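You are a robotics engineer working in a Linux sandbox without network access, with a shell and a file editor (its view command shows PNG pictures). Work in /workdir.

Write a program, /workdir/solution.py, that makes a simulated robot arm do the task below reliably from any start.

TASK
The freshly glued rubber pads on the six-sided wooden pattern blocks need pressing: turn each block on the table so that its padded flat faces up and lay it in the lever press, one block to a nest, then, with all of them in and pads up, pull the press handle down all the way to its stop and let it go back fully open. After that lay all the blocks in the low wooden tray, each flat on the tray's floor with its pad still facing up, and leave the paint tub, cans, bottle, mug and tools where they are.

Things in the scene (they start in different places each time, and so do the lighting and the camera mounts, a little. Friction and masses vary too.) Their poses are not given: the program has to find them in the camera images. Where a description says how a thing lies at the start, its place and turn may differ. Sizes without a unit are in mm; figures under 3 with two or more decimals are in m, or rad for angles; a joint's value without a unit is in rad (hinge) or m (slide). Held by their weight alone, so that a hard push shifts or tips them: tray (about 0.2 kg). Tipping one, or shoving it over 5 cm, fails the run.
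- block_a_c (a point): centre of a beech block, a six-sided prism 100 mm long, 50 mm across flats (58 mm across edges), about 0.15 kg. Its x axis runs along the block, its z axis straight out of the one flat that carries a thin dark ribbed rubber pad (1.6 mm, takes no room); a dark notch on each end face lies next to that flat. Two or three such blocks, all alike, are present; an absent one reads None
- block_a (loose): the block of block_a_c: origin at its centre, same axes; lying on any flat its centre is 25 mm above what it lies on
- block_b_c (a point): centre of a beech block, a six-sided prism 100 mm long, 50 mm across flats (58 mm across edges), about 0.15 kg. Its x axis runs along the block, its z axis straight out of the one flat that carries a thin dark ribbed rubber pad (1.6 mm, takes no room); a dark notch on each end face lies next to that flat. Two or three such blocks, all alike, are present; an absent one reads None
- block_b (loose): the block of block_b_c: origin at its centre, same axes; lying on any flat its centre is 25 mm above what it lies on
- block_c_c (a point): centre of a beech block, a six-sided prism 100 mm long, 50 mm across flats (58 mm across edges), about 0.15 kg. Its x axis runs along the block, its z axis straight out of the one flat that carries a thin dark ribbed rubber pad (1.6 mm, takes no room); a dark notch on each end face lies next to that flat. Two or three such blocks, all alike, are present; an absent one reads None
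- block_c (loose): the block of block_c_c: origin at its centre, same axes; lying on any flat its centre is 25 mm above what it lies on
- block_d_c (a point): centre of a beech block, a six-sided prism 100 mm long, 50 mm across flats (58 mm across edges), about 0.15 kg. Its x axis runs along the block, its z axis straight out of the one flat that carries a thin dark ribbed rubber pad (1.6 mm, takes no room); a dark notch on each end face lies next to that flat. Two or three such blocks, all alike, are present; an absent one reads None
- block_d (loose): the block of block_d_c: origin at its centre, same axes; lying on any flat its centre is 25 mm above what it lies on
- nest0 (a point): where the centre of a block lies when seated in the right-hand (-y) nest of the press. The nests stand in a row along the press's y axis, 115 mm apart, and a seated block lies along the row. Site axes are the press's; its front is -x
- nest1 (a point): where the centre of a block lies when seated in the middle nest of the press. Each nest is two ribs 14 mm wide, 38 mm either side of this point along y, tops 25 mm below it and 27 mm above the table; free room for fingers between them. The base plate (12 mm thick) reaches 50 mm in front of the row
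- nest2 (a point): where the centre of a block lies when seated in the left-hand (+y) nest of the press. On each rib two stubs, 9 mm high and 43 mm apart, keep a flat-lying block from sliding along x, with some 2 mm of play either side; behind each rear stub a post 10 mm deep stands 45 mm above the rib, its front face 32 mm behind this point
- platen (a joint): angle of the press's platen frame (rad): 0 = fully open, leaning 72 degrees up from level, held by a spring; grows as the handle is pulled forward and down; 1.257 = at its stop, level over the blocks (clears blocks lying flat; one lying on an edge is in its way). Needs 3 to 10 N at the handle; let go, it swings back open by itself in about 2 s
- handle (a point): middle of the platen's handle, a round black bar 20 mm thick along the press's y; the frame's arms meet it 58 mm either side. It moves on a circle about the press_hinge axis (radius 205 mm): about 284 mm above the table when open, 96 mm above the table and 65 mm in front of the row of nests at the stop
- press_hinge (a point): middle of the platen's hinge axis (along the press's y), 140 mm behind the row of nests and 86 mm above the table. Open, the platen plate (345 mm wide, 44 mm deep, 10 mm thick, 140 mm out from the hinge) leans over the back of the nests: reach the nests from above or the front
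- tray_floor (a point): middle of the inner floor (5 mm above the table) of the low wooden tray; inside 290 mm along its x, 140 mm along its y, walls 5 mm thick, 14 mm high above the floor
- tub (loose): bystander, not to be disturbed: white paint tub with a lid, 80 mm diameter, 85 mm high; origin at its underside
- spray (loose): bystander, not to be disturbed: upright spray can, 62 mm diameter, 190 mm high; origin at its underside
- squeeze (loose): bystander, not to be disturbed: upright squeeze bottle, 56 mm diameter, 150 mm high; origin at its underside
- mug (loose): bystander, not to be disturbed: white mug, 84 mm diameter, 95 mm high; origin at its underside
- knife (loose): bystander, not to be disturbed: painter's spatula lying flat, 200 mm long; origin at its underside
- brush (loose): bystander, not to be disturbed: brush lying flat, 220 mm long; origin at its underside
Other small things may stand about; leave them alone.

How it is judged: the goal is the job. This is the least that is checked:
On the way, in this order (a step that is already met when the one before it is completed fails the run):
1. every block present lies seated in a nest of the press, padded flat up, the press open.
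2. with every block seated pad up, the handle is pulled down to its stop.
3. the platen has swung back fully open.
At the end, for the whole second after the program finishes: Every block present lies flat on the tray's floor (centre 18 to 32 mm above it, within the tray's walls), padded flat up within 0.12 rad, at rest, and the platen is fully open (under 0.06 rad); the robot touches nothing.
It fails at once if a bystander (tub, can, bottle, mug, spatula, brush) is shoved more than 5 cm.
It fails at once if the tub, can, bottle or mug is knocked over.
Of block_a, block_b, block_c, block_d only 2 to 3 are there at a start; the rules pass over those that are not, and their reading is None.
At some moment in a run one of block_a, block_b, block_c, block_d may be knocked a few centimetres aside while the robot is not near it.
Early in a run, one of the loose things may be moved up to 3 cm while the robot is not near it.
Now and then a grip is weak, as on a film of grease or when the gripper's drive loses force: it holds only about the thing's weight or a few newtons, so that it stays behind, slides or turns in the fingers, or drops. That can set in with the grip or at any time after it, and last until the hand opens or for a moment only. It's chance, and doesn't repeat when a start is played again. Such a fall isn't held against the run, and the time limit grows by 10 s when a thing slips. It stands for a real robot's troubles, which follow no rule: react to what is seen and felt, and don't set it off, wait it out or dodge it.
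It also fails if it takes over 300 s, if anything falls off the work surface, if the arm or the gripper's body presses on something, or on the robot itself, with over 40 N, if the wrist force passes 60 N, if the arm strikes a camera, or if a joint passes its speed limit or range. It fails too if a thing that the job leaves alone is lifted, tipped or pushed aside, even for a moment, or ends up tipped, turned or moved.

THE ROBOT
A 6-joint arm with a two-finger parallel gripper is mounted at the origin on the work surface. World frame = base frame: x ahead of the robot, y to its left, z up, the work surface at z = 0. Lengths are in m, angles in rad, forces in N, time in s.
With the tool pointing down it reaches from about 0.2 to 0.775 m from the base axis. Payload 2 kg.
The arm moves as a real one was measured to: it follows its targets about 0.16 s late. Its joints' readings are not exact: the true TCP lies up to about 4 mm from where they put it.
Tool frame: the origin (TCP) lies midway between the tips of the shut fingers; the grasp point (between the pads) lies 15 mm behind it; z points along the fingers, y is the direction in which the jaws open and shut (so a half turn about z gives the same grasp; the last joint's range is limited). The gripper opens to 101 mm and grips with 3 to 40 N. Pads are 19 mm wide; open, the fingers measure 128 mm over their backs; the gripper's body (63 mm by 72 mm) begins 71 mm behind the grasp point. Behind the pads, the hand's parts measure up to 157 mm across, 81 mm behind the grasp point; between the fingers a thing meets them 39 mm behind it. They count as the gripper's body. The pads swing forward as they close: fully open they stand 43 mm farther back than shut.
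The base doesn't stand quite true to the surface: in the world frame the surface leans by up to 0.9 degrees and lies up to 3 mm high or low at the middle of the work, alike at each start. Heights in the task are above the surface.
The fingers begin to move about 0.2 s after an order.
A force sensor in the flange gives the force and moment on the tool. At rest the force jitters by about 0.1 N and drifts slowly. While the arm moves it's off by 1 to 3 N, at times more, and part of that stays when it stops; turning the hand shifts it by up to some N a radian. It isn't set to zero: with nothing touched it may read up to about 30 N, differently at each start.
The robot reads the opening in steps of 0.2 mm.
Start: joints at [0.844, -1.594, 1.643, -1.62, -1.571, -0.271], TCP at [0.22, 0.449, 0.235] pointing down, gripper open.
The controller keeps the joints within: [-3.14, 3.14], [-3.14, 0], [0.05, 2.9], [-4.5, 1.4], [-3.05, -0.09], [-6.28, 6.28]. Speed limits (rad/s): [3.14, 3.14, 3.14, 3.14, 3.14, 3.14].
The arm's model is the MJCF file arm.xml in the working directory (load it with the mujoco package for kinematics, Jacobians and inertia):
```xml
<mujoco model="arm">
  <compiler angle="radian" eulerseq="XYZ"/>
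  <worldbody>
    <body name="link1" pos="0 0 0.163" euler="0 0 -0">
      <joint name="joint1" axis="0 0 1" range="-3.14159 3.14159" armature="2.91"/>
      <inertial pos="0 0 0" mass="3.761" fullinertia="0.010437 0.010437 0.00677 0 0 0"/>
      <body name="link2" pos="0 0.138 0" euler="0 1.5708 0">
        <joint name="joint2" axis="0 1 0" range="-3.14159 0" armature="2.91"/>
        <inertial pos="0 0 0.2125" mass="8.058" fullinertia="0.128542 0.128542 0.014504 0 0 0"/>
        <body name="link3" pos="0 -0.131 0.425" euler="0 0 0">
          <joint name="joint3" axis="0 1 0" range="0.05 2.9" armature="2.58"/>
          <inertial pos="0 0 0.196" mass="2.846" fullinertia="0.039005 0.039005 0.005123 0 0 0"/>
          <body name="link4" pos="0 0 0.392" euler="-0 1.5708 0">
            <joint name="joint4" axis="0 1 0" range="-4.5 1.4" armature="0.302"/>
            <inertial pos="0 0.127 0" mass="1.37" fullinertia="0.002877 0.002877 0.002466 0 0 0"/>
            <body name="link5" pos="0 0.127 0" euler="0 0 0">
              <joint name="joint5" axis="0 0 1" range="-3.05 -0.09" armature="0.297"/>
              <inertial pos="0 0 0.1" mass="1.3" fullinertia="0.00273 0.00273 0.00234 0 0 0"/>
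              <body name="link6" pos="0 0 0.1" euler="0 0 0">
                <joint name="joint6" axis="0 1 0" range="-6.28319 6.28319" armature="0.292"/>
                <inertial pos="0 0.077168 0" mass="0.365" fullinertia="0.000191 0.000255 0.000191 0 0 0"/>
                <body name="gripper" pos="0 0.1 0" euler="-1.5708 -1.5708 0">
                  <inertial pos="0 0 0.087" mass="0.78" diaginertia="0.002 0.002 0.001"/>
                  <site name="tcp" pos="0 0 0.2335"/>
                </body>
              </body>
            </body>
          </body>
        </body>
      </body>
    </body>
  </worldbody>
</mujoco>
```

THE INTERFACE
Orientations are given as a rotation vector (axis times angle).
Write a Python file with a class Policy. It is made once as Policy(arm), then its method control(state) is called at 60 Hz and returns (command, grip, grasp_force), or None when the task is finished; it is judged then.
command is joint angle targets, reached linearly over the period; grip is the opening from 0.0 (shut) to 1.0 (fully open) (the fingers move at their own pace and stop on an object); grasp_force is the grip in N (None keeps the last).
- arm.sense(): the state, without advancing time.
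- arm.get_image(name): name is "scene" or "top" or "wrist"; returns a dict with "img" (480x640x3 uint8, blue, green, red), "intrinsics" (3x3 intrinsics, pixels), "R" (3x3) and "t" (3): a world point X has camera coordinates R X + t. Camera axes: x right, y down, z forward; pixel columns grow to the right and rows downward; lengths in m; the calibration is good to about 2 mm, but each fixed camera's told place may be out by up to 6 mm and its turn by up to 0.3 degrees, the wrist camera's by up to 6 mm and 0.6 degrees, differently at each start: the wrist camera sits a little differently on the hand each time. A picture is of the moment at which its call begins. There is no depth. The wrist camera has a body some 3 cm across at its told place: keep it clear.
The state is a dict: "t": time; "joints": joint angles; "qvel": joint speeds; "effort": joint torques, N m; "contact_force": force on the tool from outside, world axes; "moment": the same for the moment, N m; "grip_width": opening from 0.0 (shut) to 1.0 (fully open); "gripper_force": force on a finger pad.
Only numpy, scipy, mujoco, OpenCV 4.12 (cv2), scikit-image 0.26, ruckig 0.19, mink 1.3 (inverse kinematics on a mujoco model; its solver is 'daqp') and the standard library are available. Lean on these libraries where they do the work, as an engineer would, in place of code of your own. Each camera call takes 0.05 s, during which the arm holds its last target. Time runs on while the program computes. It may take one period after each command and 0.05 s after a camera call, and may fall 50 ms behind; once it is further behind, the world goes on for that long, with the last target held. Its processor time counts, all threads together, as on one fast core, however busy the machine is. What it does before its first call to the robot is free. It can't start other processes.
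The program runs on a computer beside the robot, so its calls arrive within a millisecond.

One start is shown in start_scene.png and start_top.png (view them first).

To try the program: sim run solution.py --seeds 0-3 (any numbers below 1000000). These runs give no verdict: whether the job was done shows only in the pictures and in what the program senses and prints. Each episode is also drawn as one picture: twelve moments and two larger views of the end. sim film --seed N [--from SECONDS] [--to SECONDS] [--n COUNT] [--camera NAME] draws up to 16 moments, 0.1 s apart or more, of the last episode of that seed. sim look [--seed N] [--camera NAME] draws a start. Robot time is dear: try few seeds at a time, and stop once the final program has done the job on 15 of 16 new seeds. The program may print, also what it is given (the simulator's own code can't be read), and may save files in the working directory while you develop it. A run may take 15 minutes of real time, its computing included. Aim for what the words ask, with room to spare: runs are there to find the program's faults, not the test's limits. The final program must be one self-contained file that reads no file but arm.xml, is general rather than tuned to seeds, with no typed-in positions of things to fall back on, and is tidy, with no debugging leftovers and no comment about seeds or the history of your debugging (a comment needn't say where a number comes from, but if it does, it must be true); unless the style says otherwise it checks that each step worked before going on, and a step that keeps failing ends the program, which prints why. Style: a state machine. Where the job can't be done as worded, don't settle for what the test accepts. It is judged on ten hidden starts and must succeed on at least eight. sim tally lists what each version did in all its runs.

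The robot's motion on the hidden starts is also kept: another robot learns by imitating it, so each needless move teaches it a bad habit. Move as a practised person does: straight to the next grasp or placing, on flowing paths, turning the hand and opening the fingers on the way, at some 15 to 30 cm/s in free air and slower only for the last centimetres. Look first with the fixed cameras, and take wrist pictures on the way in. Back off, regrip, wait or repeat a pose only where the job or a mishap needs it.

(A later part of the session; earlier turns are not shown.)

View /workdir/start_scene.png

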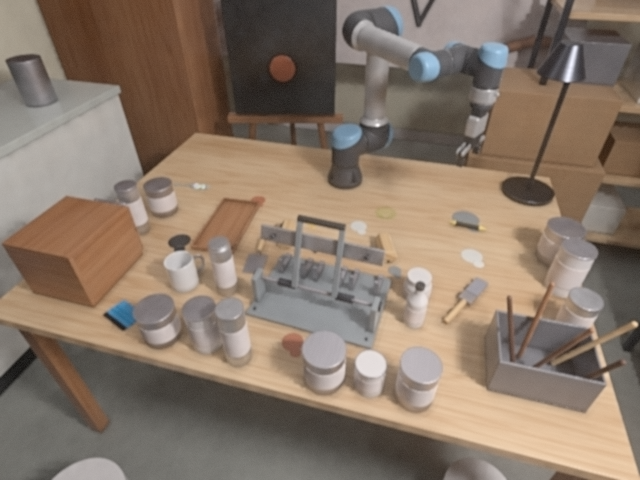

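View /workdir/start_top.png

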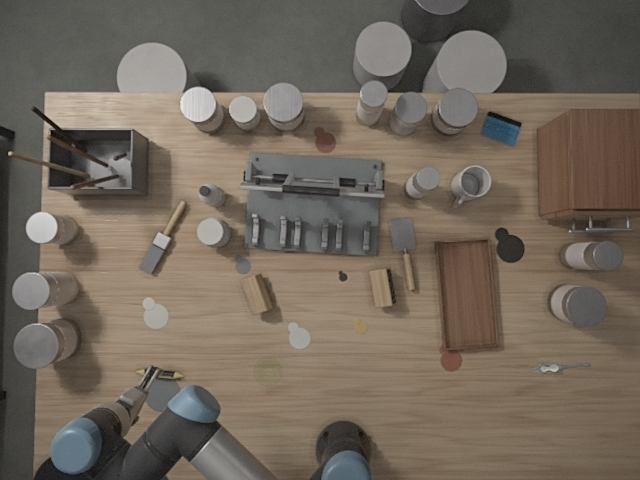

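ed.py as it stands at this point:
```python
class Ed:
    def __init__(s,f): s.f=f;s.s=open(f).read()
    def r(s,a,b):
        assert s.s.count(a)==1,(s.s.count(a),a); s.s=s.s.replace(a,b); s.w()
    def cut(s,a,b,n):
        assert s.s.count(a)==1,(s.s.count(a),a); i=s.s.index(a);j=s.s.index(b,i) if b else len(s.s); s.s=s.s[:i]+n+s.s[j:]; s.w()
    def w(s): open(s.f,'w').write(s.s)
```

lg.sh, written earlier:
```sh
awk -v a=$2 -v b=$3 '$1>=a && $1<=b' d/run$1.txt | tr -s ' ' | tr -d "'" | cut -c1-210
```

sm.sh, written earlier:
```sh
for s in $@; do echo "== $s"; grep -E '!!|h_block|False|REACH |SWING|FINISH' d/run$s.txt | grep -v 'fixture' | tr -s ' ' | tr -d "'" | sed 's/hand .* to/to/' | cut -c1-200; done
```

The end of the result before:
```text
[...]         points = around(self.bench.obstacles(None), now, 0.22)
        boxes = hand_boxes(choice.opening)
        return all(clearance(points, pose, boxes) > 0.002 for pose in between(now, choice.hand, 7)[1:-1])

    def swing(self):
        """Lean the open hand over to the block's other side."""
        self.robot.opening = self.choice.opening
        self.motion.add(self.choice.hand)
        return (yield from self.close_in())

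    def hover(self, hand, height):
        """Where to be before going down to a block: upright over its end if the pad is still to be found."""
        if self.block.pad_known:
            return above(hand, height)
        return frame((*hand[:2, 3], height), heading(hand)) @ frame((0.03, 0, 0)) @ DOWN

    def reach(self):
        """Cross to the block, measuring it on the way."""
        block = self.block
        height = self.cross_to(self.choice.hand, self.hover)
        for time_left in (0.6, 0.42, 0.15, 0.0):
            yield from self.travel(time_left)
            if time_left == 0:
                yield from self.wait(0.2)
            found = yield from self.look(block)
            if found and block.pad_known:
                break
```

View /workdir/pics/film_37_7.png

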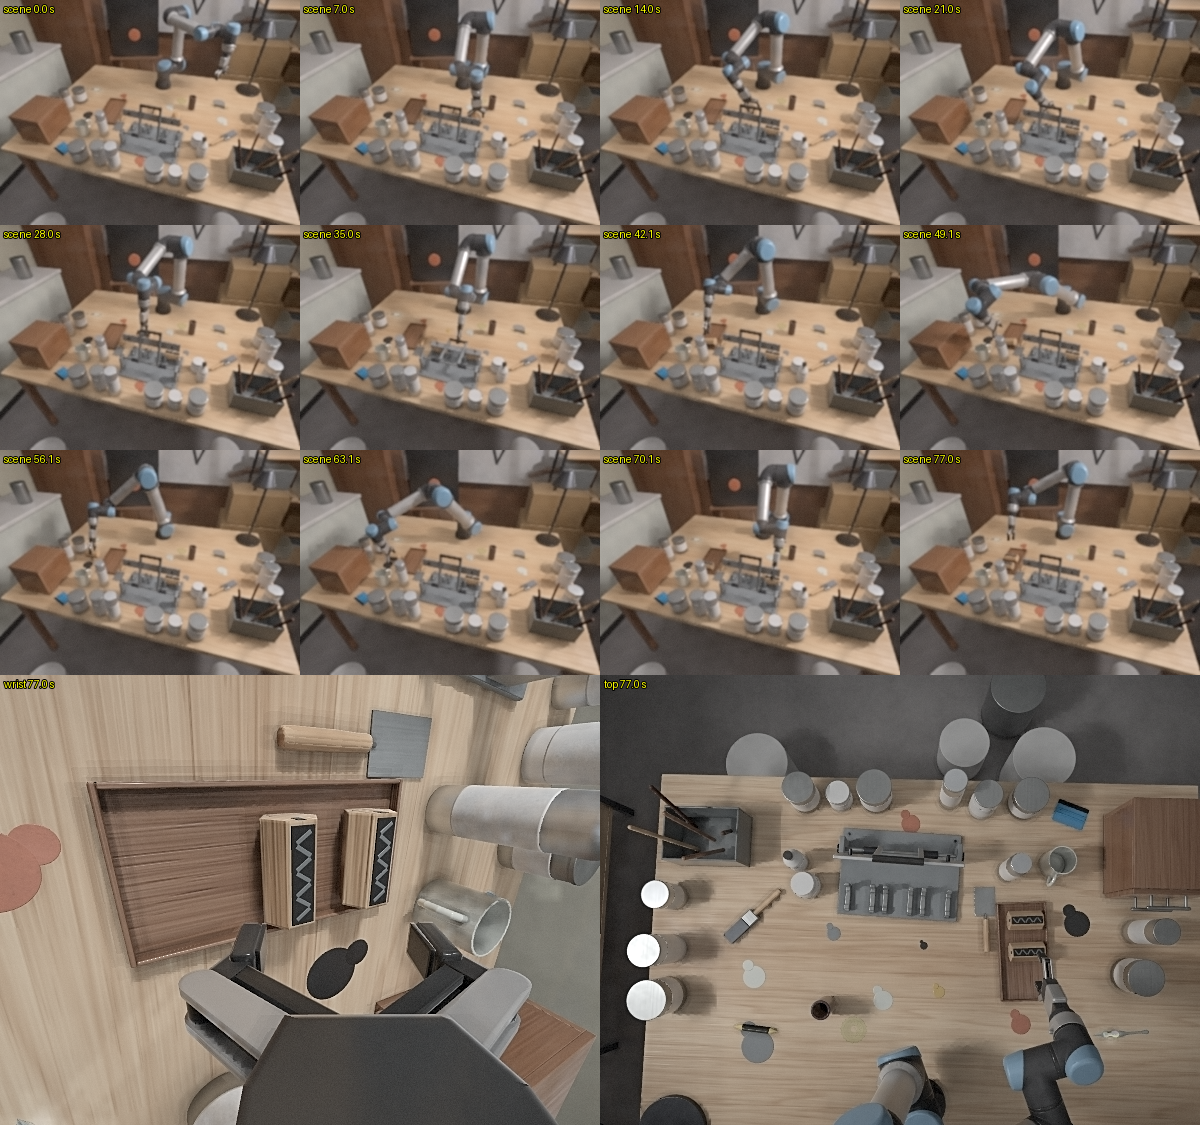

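```bash
cd /workdir && sh lg.sh 7 41 66; echo; sh sm.sh 8 9; cat dbg.py t2.py
```

```text
 41.28 re_held #39 0 True [0.67/0.6] [ 557.6 -152. 124.5 90.6 -0.4 -0.3] d [0.3 0.6 0. ] -2.00 None 8ms
 41.28 fixture #39 F True [0.75/0.2] [ 471.7 -306.1 -5.3 3.6 -0.1 -0.8] d [ 0.1 -1. -5.3] 4ms
 41.35 !! INJECT tray 0.09
 41.97 re_held #40 0 False [0.11/0.6, 0.18/0.6, 0.14/0.6, 0.16/0.6, 0.14/0.6, 0.16/0.5] [ 538.7 -297.4 105.2 93.4 0.8 -0.2] d [0. 0. 0.] -2.00 None 36ms
 41.97 fixture #40 F True [0.47/0.4] [ 472.7 -303.8 -7. 3.8 -0.4 -1.5] d [ 1.1 2.3 -1.7] 8ms
 42.03 SET_DOWN 0 hand [ 541.4 -299.9 94.1 93.4 0.9 -29.9] F [ 0.4 -0.2 -1. ] w44.8 sq0 to [ 562. -297.6 23.6 93.7 1.6 -30.1] 78.00 0.07 tray
 42.05 !! the block slipped out of the fingers
 42.05 RECOVER 0 hand [ 542.1 -300.2 91.5 93.4 0.9 -29.9] F [ 0.9 0.7 -1.5] w42.5 sq0
 43.75 SEARCH 0 hand [ 521.9 -302. 159.7 93.5 0.9 -29.9] F [ 0.5 0.6 -0.4] w69.1 sq0
 43.75 h_block #41 0 True [0.51/1.0, L0.82, 0.24/1.0, 0.42/1.0, 0.28/1.0, 0.28/1.0, 0.27/0.8, 0.14/0.9] [ 580.9 -272.5 33.4 94.7 -9.2 112.1] d [ 38.6 27.1 -58.1] -1.50 None 278ms
 43.75 REACH 0 hand [ 521.9 -302. 159.7 93.5 0.9 -29.9] F [0. 0. 0.] w69.1 sq0 to [ 583.3 -302. 28.6 94.7 -9.2 22.1] 78.00 1.93 None
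 44.75 e_block #42 0 True [0.49/1.0, 0.65/1.0] [ 578.9 -272. 33.4 94.6 -9.4 114.7] d [-2. 0.5 0.1] -2.00 None 12ms
 45.42 e_block #43 0 True [0.52/1.0, 0.47/1.0, L0.59] [ 581.6 -272.9 31.4 94.2 -0.1 120.1] d [ 2.8 -0.9 -2. ] -2.00 None 14ms
 46.68 GRASP 0 hand [ 584.3 -302.9 33.7 94.2 -0.6 29.8] F [-0.3 -0.5 -0.1] w78.1 sq0
 47.45 CARRY 0 hand [ 582.6 -303.2 36.7 94.2 0. 30.2] F [-9.1 2.3 25.8] w50.5 sq20
 47.57 !! the hand met something
 47.57 RECOVER 0 hand [ 582.4 -303.2 37. 94.2 0. 30.1] F [-7.3 1.2 18.5] w50.3 sq22
 49.35 SEARCH 0 hand [ 618.1 -300.4 159.6 94.2 0. 30.1] F [ 0.3 -0.1 0.2] w69.1 sq0
 49.35 h_block #46 0 True [0.52/1.0, L0.82, 0.30/1.0, 0.41/1.0, 0.34/1.0, 0.42/1.0, L0.69, 0.26/1.0] [ 578.1 -270. 38.5 98.2 -0.7 111.4] d [-0.1 3. 4.9] -0.20 None 327ms
 49.35 REACH 0 hand [ 618.1 -300.4 159.6 94.2 0. 30.1] F [0. 0. 0.] w69.1 sq0 to [ 578.1 -270. 38.5 98.2 -0.7 21.4] 78.00 1.30 None
 50.39 e_block #47 0 True [0.58/1.0, 0.57/1.0] [ 577. -270.7 38.7 97.1 -0.2 119.8] d [-1.1 -0.7 0.2] -0.20 None 8ms
 50.64 e_block #48 0 True [0.58/1.0] [ 577.1 -269.8 39.6 97.1 -0. 119.9] d [0.1 0.9 0.9] -0.20 None 4ms
 50.94 e_block #49 0 True [0.51/1.0, 0.48/1.0, 0.69/1.0, 0.63/1.0] [ 576.7 -272.8 33.6 95. -5.8 116.1] d [-0.4 -3. -6. ] -1.70 None 16ms
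 52.34 e_block #50 0 True [0.41/1.0, 0.71/1.0] [ 578.5 -271.8 34. 95.3 -9.4 113.3] d [1.8 1. 0.4] -2.00 None 10ms
 53.62 GRASP 0 hand [ 577.6 -272. 36.2 95.2 -9.2 -36.6] F [ 0.1 -0.3 0. ] w78.1 sq0
 54.14 CARRY 0 hand [ 578.6 -271.9 34.2 95.3 -9.3 -36.7] F [-2.1 -0.2 3.2] w50.5 sq24
 55.14 re_held #53 0 True [0.62/0.6] [ 528.7 -320.9 123.9 95.2 -7. 115.2] d [0.2 0.8 0.6] -2.00 None 8ms
 55.83 re_held #54 0 True [0.65/0.6] [ 477.2 -451.1 103.3 95.3 -0.1 119.9] d [ 0.9 -0.1 -1. ] -2.00 None 8ms
 55.89 SET_DOWN 0 hand [ 478.5 -453.4 92.6 95.3 -0.3 -30.4] F [ 0.7 0.1 -0.8] w50.5 sq25 to [ 497.3 -452.6 25.7 95.3 -0.3 -30.4] 78.00 2.79 None
 56.94 RELEASE 0 hand [ 497. -452.6 20.6 95.3 -0.3 -30.4] F [-1.9 -0.4 6.5] w50.5 sq26
 57.27 e_block #55 0 True [0.67/0.7] [ 495.4 -452.3 17.8 95. -0.2 120.1] d [-2.8 -0.5 -2.2] -2.00 None 6ms
 57.34 SWING 0 hand [ 497. -452.6 21. 95.3 -0.3 -30.4] F [-0. -0.1 2.9] w74.4 sq0 to [ 495.4 -452.3 17.8 95. -0.2 30.1] 78.00 1.16 None
 58.46 e_block #56 0 True [0.55/0.7] [ 492.9 -452.6 18.9 94.5 -0.3 120.3] d [-2.5 -0.2 1.2] -2.00 None 4ms
 58.83 GRASP 0 hand [ 493.7 -452.4 18.2 94.6 -0.3 29.2] F [ 0.3 0.2 -0.4] w78.1 sq0
 59.36 CARRY 0 hand [ 492.4 -453. 20. 94.5 -0.2 30.4] F [-5.5 0.9 9.1] w49.5 sq25
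 59.36 SET_DOWN 0 hand [ 492.4 -453. 20. 94.5 -0.2 30.4] F [-5.5 0.9 9.1] w49.5 sq25 to [ 492.6 -452.9 19.4 94.5 0. -30. ] 78.00 1.00 None
 61.41 RELEASE 0 hand [ 492. -452.9 19.1 94.5 0. -30. ] F [-1.3 -0.5 5. ] w49.5 sq26
 61.76 e_block #59 0 True [0.61/0.7] [ 491.9 -452.8 19.3 94.9 -0.3 59.5] d [-0.4 -0.3 0.7] -2.00 None 8ms
 61.83 SWING 0 hand [ 492. -452.9 19.6 94.5 0. -30. ] F [-0.3 0. 2.2] w75.6 sq0 to [ 491.9 -452.8 19.3 94.9 -0.3 29.5] 78.00 0.16 None
 62.92 e_block #60 0 True [0.55/0.7] [ 491.1 -453.2 19.3 94.8 -0.5 59.7] d [-0.8 -0.4 -0.1] -2.00 None 8ms
 63.31 GRASP 0 hand [ 491.4 -453.1 18.8 94.8 -0.5 28.7] F [0.2 0.1 0.1] w78.1 sq0
 63.84 CARRY 0 hand [ 490.8 -453.5 19.9 94.8 -0.5 29.8] F [-2.2 0.4 5.5] w49.5 sq26
 65.16 re_held #63 0 True [0.63/0.5] [ 527. -383.4 124.4 94.2 -0.7 32.6] d [ 0.2 -0.1 0.3] -2.00 None 4ms
 65.16 fixture #63 F True [0.50/0.6] [ 470.3 -304.8 -8.4 4. -0.4 -1. ] d [-2.4 -1.1 -1.4] 8ms
 65.86 re_held #64 0 True [0.69/0.5] [ 535.8 -303.1 103.9 94. -0.4 0.5] d [-0.1 0.1 0.3] -2.00 None 8ms
 65.86 fixture #64 F True [0.60/0.4] [ 469.1 -308.6 -7.8 3.8 -0.4 -1.4] d [-1.2 -3.7 0.7] 8ms
 65.92 SET_DOWN 0 hand [ 539.2 -301.9 92.5 93.8 -0.2 -29.5] F [ 0.5 0. -1.4] w49.5 sq26 to [ 558.8 -302.9 21.9 93.6 0. -29.5] 78.00 0.04 tray

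== 8
 1.12 REACH 0 to [512.4 408.5 26.1 15.2 -0.2 29.9] 78.00 0.22 None
 5.12 !! INJECT nest 0.06
 5.64 re_held #8 0 False [0.08/0.7, 0.10/0.8, 0.08/0.7, 0.12/0.8, 0.11/0.9, 0.10/0.9] [571.9 204.2 118.2 88.1 -1.3 2.6] d [0. 0. 0.] -2.00 None 44ms
 5.83 !! the block slipped out of the fingers
 7.49 h_block #9 0 True [0.42/1.0, 0.25/1.0, 0.33/1.0, 0.20/1.0, 0.22/1.0, 0.12/1.0, 0.25/1.0, 0.11/1.0] [590.4 213.1 59.1 122.7 -16.9 80.9] d [ 10.5 17.2 -41.2] -1.50 None 663ms
 7.49 REACH 1 to [ 441.7 -139.2 24.9 22.9 0. -30. ] 78.00 0.31 None
 14.24 REACH 0 to [573.5 234.7 69.4 123. -17.6 -6.1] 78.00 2.62 None
 20.77 SWING 0 to [449.2 212.7 29.6 122.6 0.1 30. ] 78.00 0.23 None
 27.43 e_block #31 0 False [0.19/1.0, 0.20/1.0] [590.3 194.6 57.1 90.7 -0.5 -0.6] d [0. 0. 0.] -2.00 nest 12ms
 27.43 h_block #31 0 False [0.32/1.0, 0.19/1.0, 0.36/1.0, 0.27/1.0, 0.25/1.0, 0.15/1.0, 0.19/1.0, 0.14/1.0] [590.3 194.6 57.1 90.7 -0.5 -0.6] d [0. 0. 0.] -2.00 nest 331ms
 27.80 !! a block has left its nest
 27.80 REACH 0 to [590.3 194.6 57.1 90.7 -0.5 -30.6] 78.00 0.15 None
 29.00 e_block #32 0 False [0.22/1.0, 0.21/1.0] [590.3 194.6 57.1 90.7 -0.5 -0.6] d [0. 0. 0.] -2.00 None 12ms
 29.00 h_block #32 0 True [0.22/1.0, 0.14/1.0, 0.21/1.0, 0.13/1.0, 0.34/0.6, 0.22/0.6, 0.57/0.6, L0.96] [588.2 266.5 53.8 102.6 -0. -0.2] d [-2.2 71.9 -3.4] -0.20 None 76ms
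 41.77 REACH 1 to [593.1 -35.2 53.4 90.6 -0.5 -30.3] 78.00 0.15 None
 50.55 REACH 0 to [589.7 193.8 56.6 89.6 -0.1 -30.4] 78.00 0.17 None
 56.45 !! INJECT tray 0.10
 57.15 !! the block slipped out of the fingers
 58.82 h_block #55 0 True [0.44/1.0, L0.96, 0.17/1.0, 0.45/0.8, L0.00, 0.21/0.7, 0.46/0.9, L0.00] [ 440.3 -283.8 34.7 35.9 -11.7 55. ] d [ 55.8 46.8 -69.5] 0.00 None 323ms
 58.82 REACH 0 to [ 416.5 -301. 28.6 35.9 -11.7 25. ] 78.00 1.03 None
 65.45 FINISH 0 hand [ 406.3 -351. 25.1 84.7 -0.9 -30. ] F [-0.8 0.2 2.4] w75.6 sq0
 66.50 !! done: 2 blocks pressed and in the tray
== 9
 1.08 REACH 1 to [474.5 397.9 27.5 9.5 -0.4 -29.8] 78.00 0.24 None
 6.93 REACH 0 to [457.6 -26. 25. 11.6 0. 30. ] 78.00 1.44 None
 12.92 SWING 0 to [455.8 -29. 23.8 12.2 -0.3 -30.1] 78.00 0.00 None
 16.52 !! INJECT nest 0.03
 17.05 re_held #19 0 False [0.14/0.7, 0.18/0.6, 0.11/0.7, 0.18/0.7, 0.15/0.7, 0.19/0.7] [583.2 -23.2 116.5 -85.9 0.1 -2. ] d [0. 0. 0.] -2.00 None 44ms
 17.22 !! the block slipped out of the fingers
 18.88 h_block #20 0 True [0.61/0.8, L0.95, 0.40/0.8] [478. -69.7 25.9 -54.8 0.2 59. ] d [-114.4 -46.3 -72.8] 0.00 None 72ms
 18.88 REACH 0 to [478. -69.7 25.9 -54.8 0.2 29. ] 78.00 0.21 None
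 23.92 !! the hand met something
 25.70 h_block #26 0 True [0.54/1.0, L0.97, 0.29/1.0, 0.26/0.7, 0.14/0.8, 0.28/1.0, 0.12/1.0, 0.21/1.0] [467.4 -74.8 25.8 -54.7 0.2 120. ] d [ 10.5 -29.9 -11.7] -0.20 None 463ms
 25.70 REACH 0 to [467.4 -74.8 25.8 -54.7 0.2 30. ] 78.00 1.06 None
 32.25 SWING 0 to [444. -46.9 24.3 -53. 0.1 30.1] 78.00 1.06 None
 36.62 SWING 0 to [445.6 -45.6 26.2 -52.9 0.2 30.2] 78.00 0.06 None
 50.07 REACH 0 to [604.8 -22.7 53.5 90.3 -0.4 -30.5] 78.00 0.15 None
 54.22 !! INJECT tray 0.06
 54.75 re_held #51 0 False [0.11/0.7, 0.12/0.7, 0.14/0.7, 0.13/0.8, 0.12/0.7, 0.10/0.8] [ 521.2 -338.1 104.4 89.7 1. 0.1] d [0. 0. 0.] -2.00 None 36ms
 54.92 !! the block slipped out of the fingers
 56.67 h_block #52 0 True [0.48/1.0, L0.69, 0.27/1.0, 0.35/0.9, 0.18/1.0, 0.31/1.0, 0.16/1.0, 0.26/1.0] [ 578.5 -357. 26.1 90.5 -0.1 169.4] d [ 49.6 -15.2 -51.3] -1.50 None 480ms
 56.67 REACH 0 to [ 578.5 -357. 26.1 90.5 -0.1 19.4] 78.00 2.16 None
 60.74 !! the block slipped out of the fingers
 62.38 h_block #57 0 True [0.46/1.0, L0.28, 0.25/1.0, 0.28/0.7, 0.15/0.7, 0.25/0.6, 0.13/0.7, 0.26/0.4] [ 577.8 -356. 28.3 91.5 4.8 171.1] d [ -2.7 0.7 -23.2] -0.20 None 384ms
 62.38 REACH 0 to [ 577.8 -356. 28.3 91.5 4.8 21.1] 78.00 2.16 None
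 69.74 SWING 0 to [ 436.5 -496.8 18.4 90.1 -0.3 29.9] 78.00 1.15 None
 74.21 SWING 0 to [ 435.5 -497.7 18.2 90.7 0.1 30. ] 78.00 0.15 None
 79.39 REACH 1 to [603.4 91.8 55. 90.3 -0.3 -30.1] 78.00 0.15 None
 86.49 FINISH 1 hand [ 454.3 -344.7 25.9 90.2 0.6 -29.9] F [-0.2 -0.1 3.2] w75.6 sq0
 87.53 !! done: 2 blocks pressed and in the tray
import pickle,time,numpy as np,cv2,mujoco
np.set_printoptions(precision=2,suppress=True,linewidth=180)
exec("".join(open(f).read() for f in sorted(__import__("glob").glob("p[0-9].py"))))
cv2.setNumThreads(1)
_m=mujoco.MjModel.from_xml_path('arm.xml');_d=mujoco.MjData(_m)
def fk(q):
    _d.qpos[:]=q;mujoco.mj_kinematics(_m,_d);T=np.eye(4);T[:3,3]=_d.site_xpos[0];T[:3,:3]=_d.site_xmat[0].reshape(3,3);return T
def six(T): return np.r_[T[:3,3]*1e3,Rotation.from_matrix(T[:3,:3]).as_euler('ZYX',degrees=True)]
def draw(I,v,shape,pose,f=1,col=(0,255,0),o=(0,0)):
    m,h,_=edge_pieces(v,shape,pose)
    for a,b in zip(v.project(transform(pose,m-.6*h)),v.project(transform(pose,m+.6*h))):
        if max(abs(a).max(),abs(b).max())<2000:cv2.line(I,tuple((((a-o+.5)*f-.5)*16).astype(int).tolist()),tuple((((b-o+.5)*f-.5)*16).astype(int).tolist()),col,1,cv2.LINE_AA,4)
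def grid(X,n,name='m.png'):
    X=list(X)+[X[0]*0]*(-len(X)%n);cv2.imwrite(name,np.vstack([np.hstack(X[i:i+n]) for i in range(0,len(X),n)]))
def calib(r):
    v=View(r[2]);T=fk(r[1]['joints']);told=inverse(T)@v.pose
    o=Outline(transform(inverse(told),OPEN_HAND.edges));f=fit_edges(v,o,v.pose,[.004]*3+[.006]*3)
    return inverse(f.pose)@v.pose,f,v,o

def load(s):
    import glob;TR=[];P=[]
    for n in sorted(glob.glob(f'd/run{s}.pkl?')):
        f=open(n,'rb')
        while f.peek(1):
            a,b,c=pickle.load(f);TR+=a;P+=b
            for i in c:P[i]['fits']=c[i]
    return np.array(TR),P
def view(p):
    q=dict(p['p']);v=View(q);v.pose=p['pose'];v.hidden=np.unpackbits(p['hidden']).reshape(480,640);v.img=q['img'];return v
from dbg import *
import sys
X=[]
for s in range(int(sys.argv[1]),int(sys.argv[2])):
    R=pickle.load(open(f'd/start{s}.pkl','rb'));t=time.time();v=View(R[0][2]);I=R[0][2]['img'].copy()
    p=Plan(v,.012);o=p.over_table();P=p.rectangle(o[...,1]<-.3,(.26,.37))@frame((-.08,0,0));T=p.rectangle(o[...,2]>.17,(.3,.15))
    fp=fit_edges(v,PRESS,P,[.006,.006,.001,.001,.001,.03]);ft=fit_edges(v,TRAY,T,[.006,.006,.001,.001,.001,.03])
    draw(I,v,PRESS,fp.pose);draw(I,v,TRAY,ft.pose)
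    print(s,'press',(six(fp.pose)-six(P))[[0,1,3]].round(),round(fp.score,2),'tray',(six(ft.pose)-six(T))[[0,1,3]].round(),round(ft.score,2),end=' ')
    G=block_guesses(Plan(v,.025,(.2,-.55),(.75,.55)),60)
    F=[fit_block(v,g,[.006,.004,.001,.001,.001,.06]) for g in G if block_likeness(v,g)>.08];K=[]
    for f in F:f.e=f.score;f.score*=block_likeness(v,f.pose)
    for f in sorted(F,key=lambda f:-f.score):
        if all(distance(f.pose,k.pose)>.05 for k in K):K.append(f)
    sc=View(R[1][2]);hid=sc.masked([np.vstack([transform(fp.pose,PRESS.corners),transform(fp.pose@frame(HINGE,pitch=STROKE),PLATEN.corners)])])
    for k in K[:5]:g=fit_edges(sc,BLOCK,k.pose,[.006,.006,.002,.001,.001,.02],hid);k.s=g.score*(g.seen>.8)
    print(len(F),[f'{k.score:.2f}/{k.e:.2f}/{k.s:.2f}' for k in K[:5]],end=' ');K=[k for k in K if k.score>.25]
    t1=time.time();c=Clutter();c.update(v,View(R[1][2]),[transform(k.pose,BLOCK.corners) for k in K]+[transform(ft.pose,TRAY.corners),np.vstack([transform(fp.pose,PRESS.corners),transform(fp.pose@frame(HINGE,pitch=STROKE),PLATEN.corners)])]);print(round(t1-t,2),round(time.time()-t1,2))
    for (i,j),h in np.ndenumerate(c.heights):
        if h>0:
            u=v.project(p.points[2*i,2*j]).round().astype(int);I[u[1],u[0]]=(255,0,0) if h<.05 else (0,255,255) if h<.125 else (0,0,255)
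    for f in K:draw(I,v,BLOCK,f.pose,col=(0,255,0) if f.score>.33 else (0,0,255))
    X.append(I[140:410,100:560])
grid(X,4)
```

```bash
cd /workdir && cat > t10.py <<'E'
from dbg import *
import sys
X=[];want=[2,2,3,2,3,2,3,2,2,2,3,2,2,2,3,3,3,3,3,2]
for s in range(int(sys.argv[1]),int(sys.argv[2])):
    R=pickle.load(open(f'd/start{s}.pkl','rb'));v=View(R[0][2]);I=R[0][2]['img'].copy();t=time.time()
    class A:
        def get_image(s,n):return R[0][2] if n=='top' else R[1][2]
    r=Robot(A());r.sense(R[0][1])
    b=Bench(r.fixed_view('top'),r.fixed_view('scene'));print(s,len(b.blocks),want[s],round(time.time()-t,2));p=Plan(v,0)
    I=cv2.resize(I,None,fx=1.25,fy=1.25)
    for (i,j),h in np.ndenumerate(b.clutter.heights):
        if h>0:
            u=(1.25*v.project(p.points[2*i,2*j])).round().astype(int);I[u[1]:u[1]+2,u[0]]=(255,0,0) if h<.03 else (0,255,0) if h<.075 else (0,255,255) if h<.125 else (0,0,255)
    for f in b.blocks:draw(I,v,BLOCK,f.pose,1.25)
    X.append(I[170:570,70:730])
grid(X,3)
E
python3 t10.py 3 12
```

View /workdir/m.png

```text
3 2 2 0.82
4 3 3 0.81
5 2 2 0.78
6 3 3 0.75
7 2 2 0.77
8 2 2 0.79
9 2 2 0.8
10 3 3 0.74
11 2 2 0.75
```

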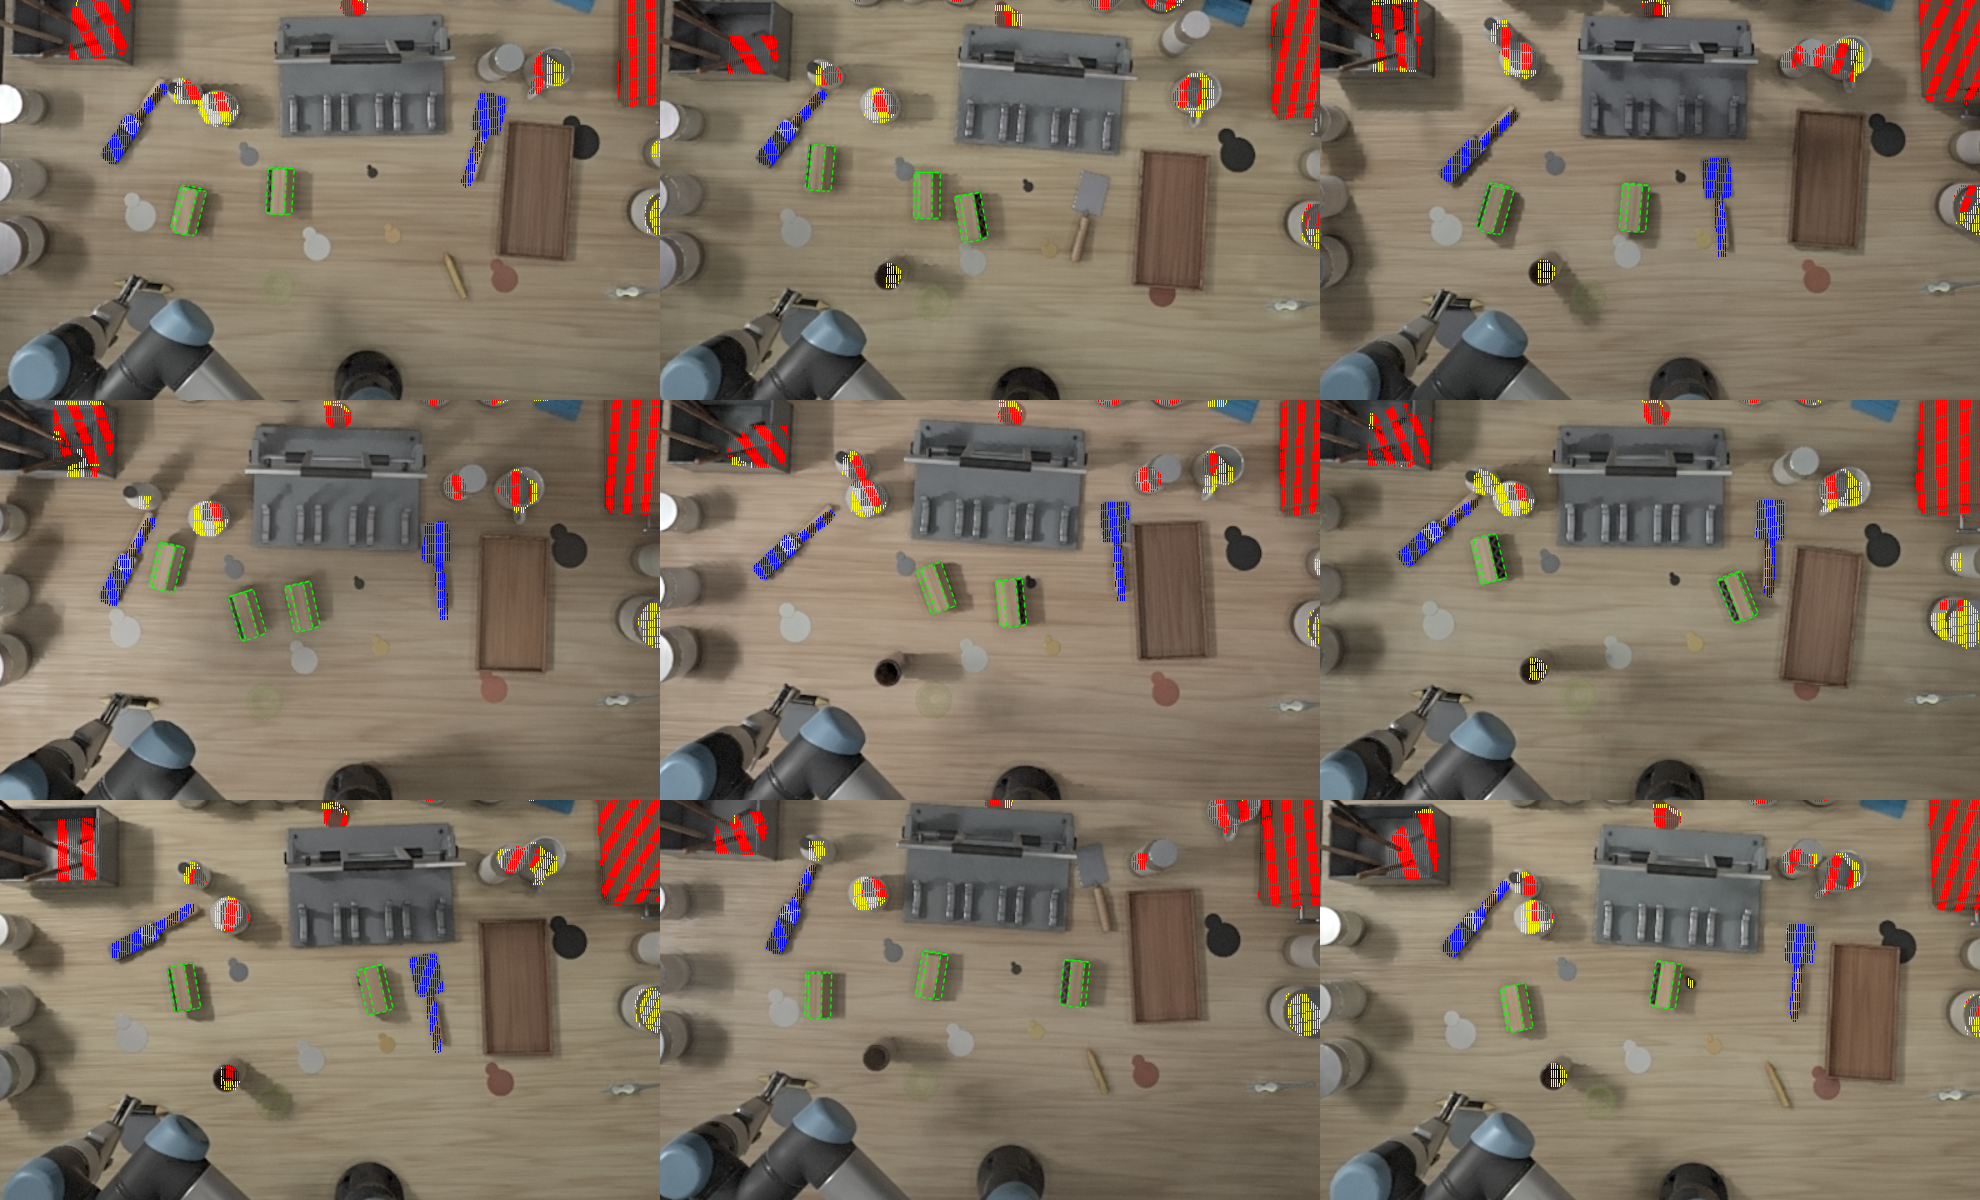

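```bash
cd /workdir && cat > t11.py <<'E'
from dbg import *
X=[]
for s in (3,4,8,10):
    R=pickle.load(open(f'd/start{s}.pkl','rb'));g=Plan(View(R[0][2]),0).points[::8,::8]
    for k,sl in((0,np.s_[150:370,170:500]),(1,np.s_[170:390,130:460])):
        v=View(R[k][2]);c=v.colour-table_colour(v.sample(v.project(g))[0]);I=R[k][2]['img'];J=I.copy();J[foreground(c)]=(255,0,255);J[(c[...,1]<-.15)&~foreground(c)]=(0,255,0)
        X+=[cv2.resize(x[sl],None,fx=1.5,fy=1.5) for x in(I,J)]
grid(X,4)
E
python3 t11.py
```

View /workdir/m.png

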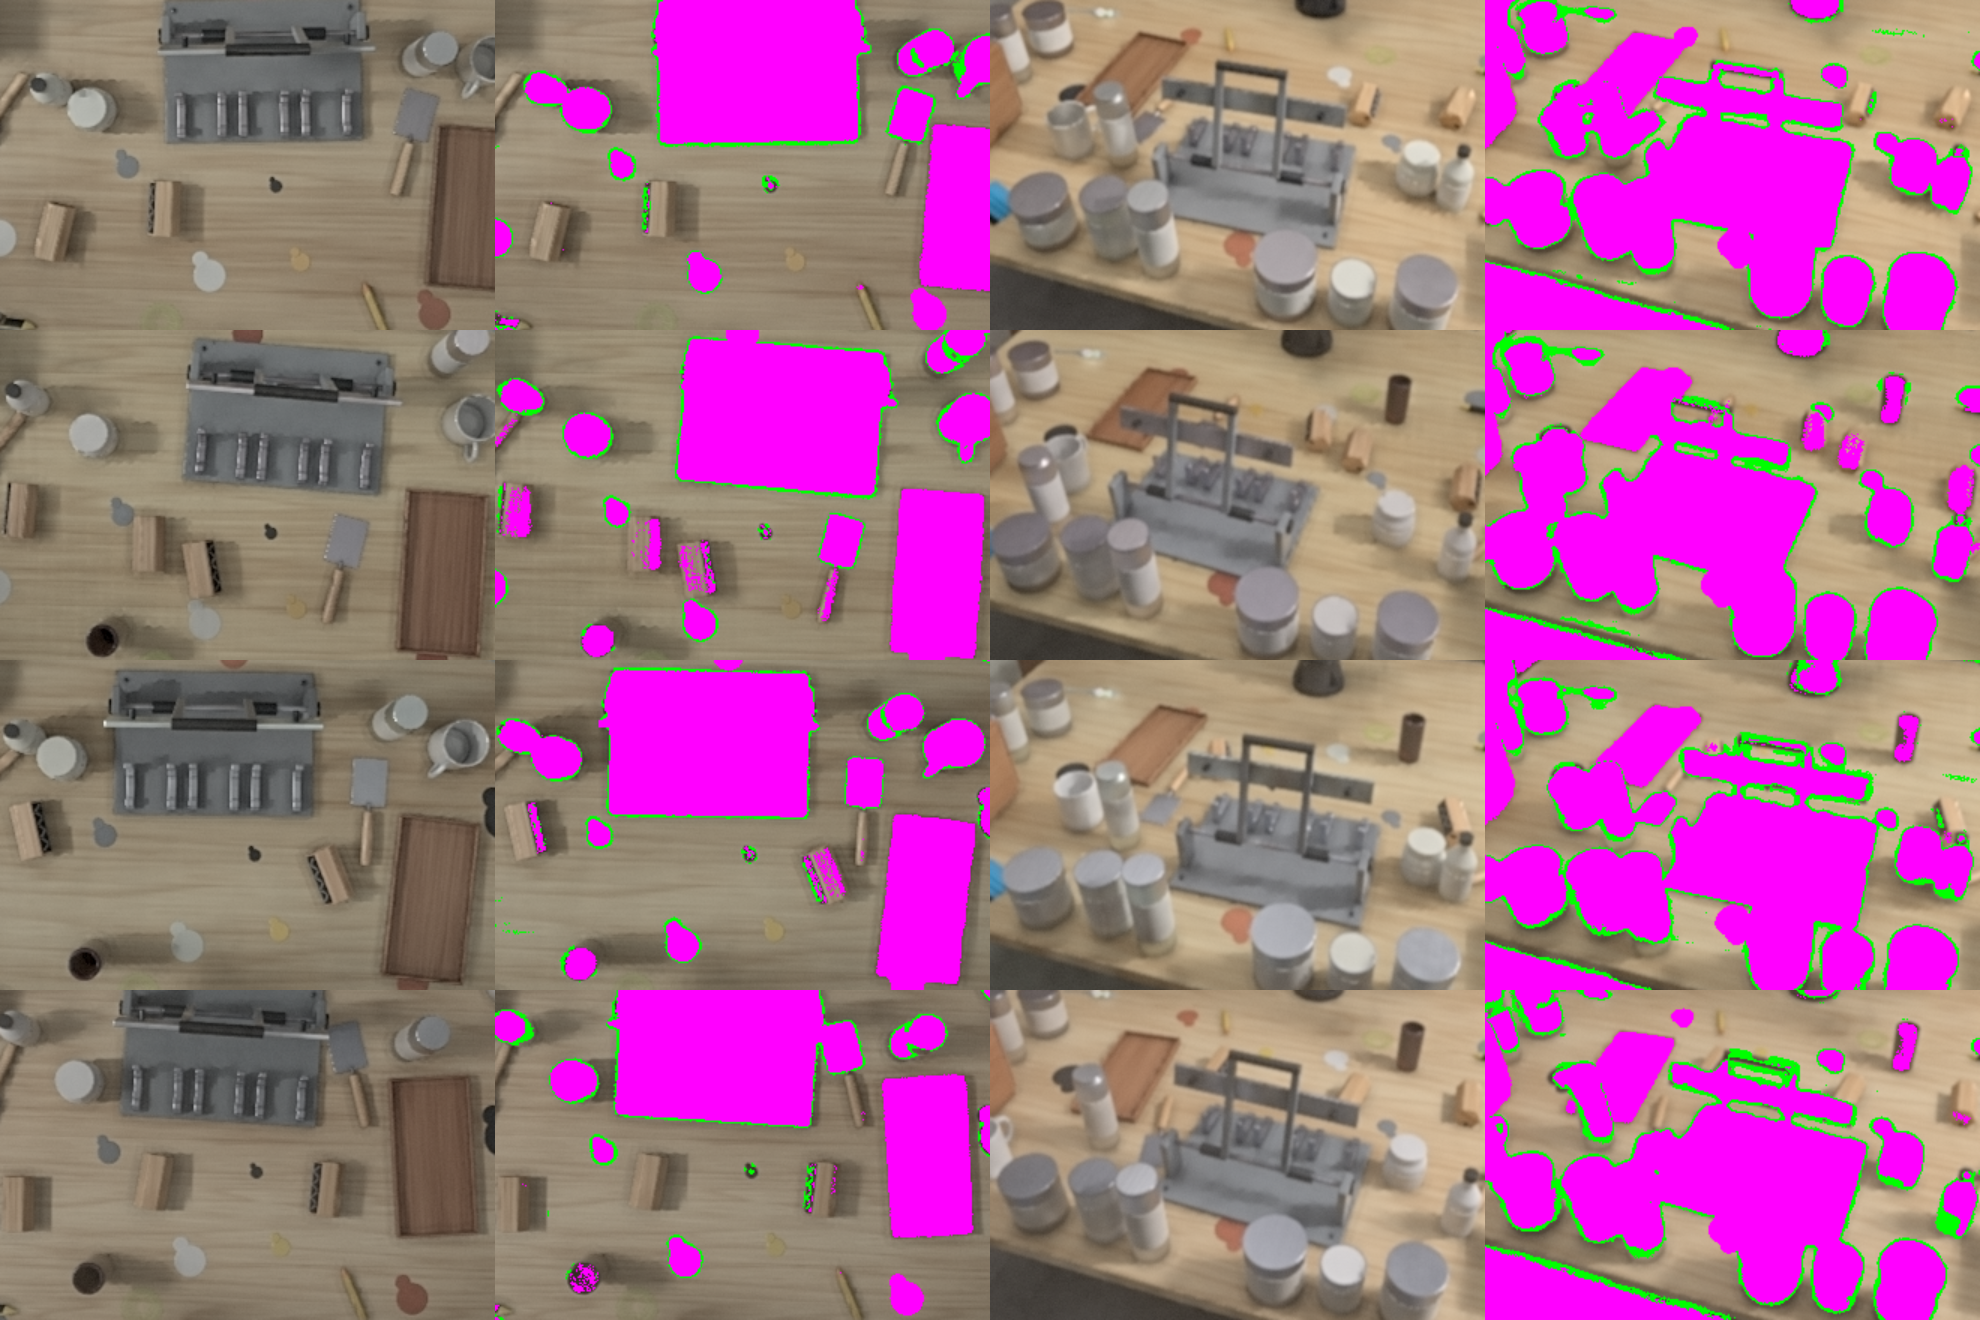

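```bash
cd /workdir && cat > e1.py <<'E'
from ed import Ed
e=Ed('p2.py')
e.r("ground, candidates = plan.points[coarse], (marks & (tools == 0))[coarse]","ground, candidates = plan.points[coarse], (foreground(1.6 * colour) & unknown & (tools == 0))[coarse]")
e.r("foreground(colours - table)","foreground((colours - table) * (1.3, 2, 1))")
e.r("foreground(1.6 * colour)","foreground(colour * self.GAIN)")
e.r("(colours - table) * (1.3, 2, 1)","(colours - table) * self.GAIN")
e.r("""tool that lies flat
""","""tool that lies flat
    GAIN = (1.3, 2.0, 1.0)         # fainter marks count where both cameras must agree
""")
e.r("solid = ndimage.median_filter(solid, (1, 3))","solid = ndimage.grey_closing(solid, (1, 4))")
E
python3 e1.py; python3 t10.py 3 12; cat > t12.py <<'E'
from dbg import *
import dbg
for s in range(20):
    R=pickle.load(open(f'd/start{s}.pkl','rb'))
    class A:
        def get_image(s,n):return R[0][2] if n=='top' else R[1][2]
    r=Robot(A());r.sense(R[0][1]);o=flat_tools
    def ft(marks,tint):
        T=o(marks,tint)
        heads = cv2.morphologyEx(marks.astype(np.uint8), cv2.MORPH_OPEN, np.ones((7, 7)))
        for c in cv2.findContours(heads, cv2.RETR_LIST, cv2.CHAIN_APPROX_SIMPLE)[0]:
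            ce,si,a=cv2.minAreaRect(c);x,y=.1+ce[1]*.0025,-.7+ce[0]*.0025
            if .4<x<.75 and -.3<y<-.05 and min(si)>15:print(s,round(x,2),round(y,2),np.sort(si)*2.5,round(cv2.contourArea(c)/si[0]/si[1],2),T[int(ce[1]),int(ce[0])])
        return T
    dbg.flat_tools=ft
    b=Bench(r.fixed_view('top'),r.fixed_view('scene'));print(' n',len(b.blocks)==[2,2,3,2,3,2,3,2,2,2,3,2,2,2,3,3,3,3,3,2][s])
E
python3 t12.py
```

View /workdir/m.png

```text
3 2 2 0.95
4 3 3 0.78
5 2 2 0.73
6 3 3 0.79
7 2 2 0.74
8 2 2 0.78
9 2 2 0.8
10 3 3 0.77
11 2 2 0.75
0 0.57 -0.23 [63.1  91.94] 0.88 1
 n True
1 0.6 -0.16 [60. 90.] 0.85 1
 n True
2 0.6 -0.25 [62.5 85. ] 0.97 1
 n True
3 0.73 -0.29 [ 66.85 107.24] 0.7 0
3 0.61 -0.27 [66.19 92.11] 0.9 1
 n True
4 0.45 -0.14 [66.04 92.13] 0.9 0
 n True
5 0.47 -0.08 [65.  87.5] 0.92 1
 n True
6 0.7 -0.24 [64.85 98.39] 0.77 0
6 0.57 -0.18 [62.5 90. ] 0.9 1
 n True
7 0.73 -0.28 [ 67.08 109.57] 0.77 0
7 0.61 -0.19 [62.5 87.5] 0.91 1
 n True
8 0.74 -0.27 [ 65.96 107.33] 0.7 0
8 0.61 -0.21 [65. 90.] 0.95 1
 n True
9 0.49 -0.14 [64.94 91.65] 0.9 1
 n True
10 0.71 -0.17 [65.  92.5] 0.84 0
 n True
11 0.55 -0.25 [65.04 89.37] 0.91 1
 n True
12 0.61 -0.24 [62.5 87.5] 0.96 1
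 n True
13 0.61 -0.22 [64.43 90.55] 0.91 1
 n True
14 0.72 -0.25 [ 64.83 103.56] 0.76 0
14 0.56 -0.2 [62.5 90. ] 0.91 1
 n True
15 0.58 -0.21 [65.  87.5] 0.92 1
 n True
16 0.61 -0.21 [63.5  91.01] 0.9 1
 n True
17 0.57 -0.2 [61.45 88.52] 0.83 1
 n True
18 0.73 -0.22 [ 66.21 100.12] 0.72 0
18 0.58 -0.17 [65. 90.] 0.9 1
 n True
19 0.6 -0.19 [64.74 89.93] 0.89 1
 n True
```

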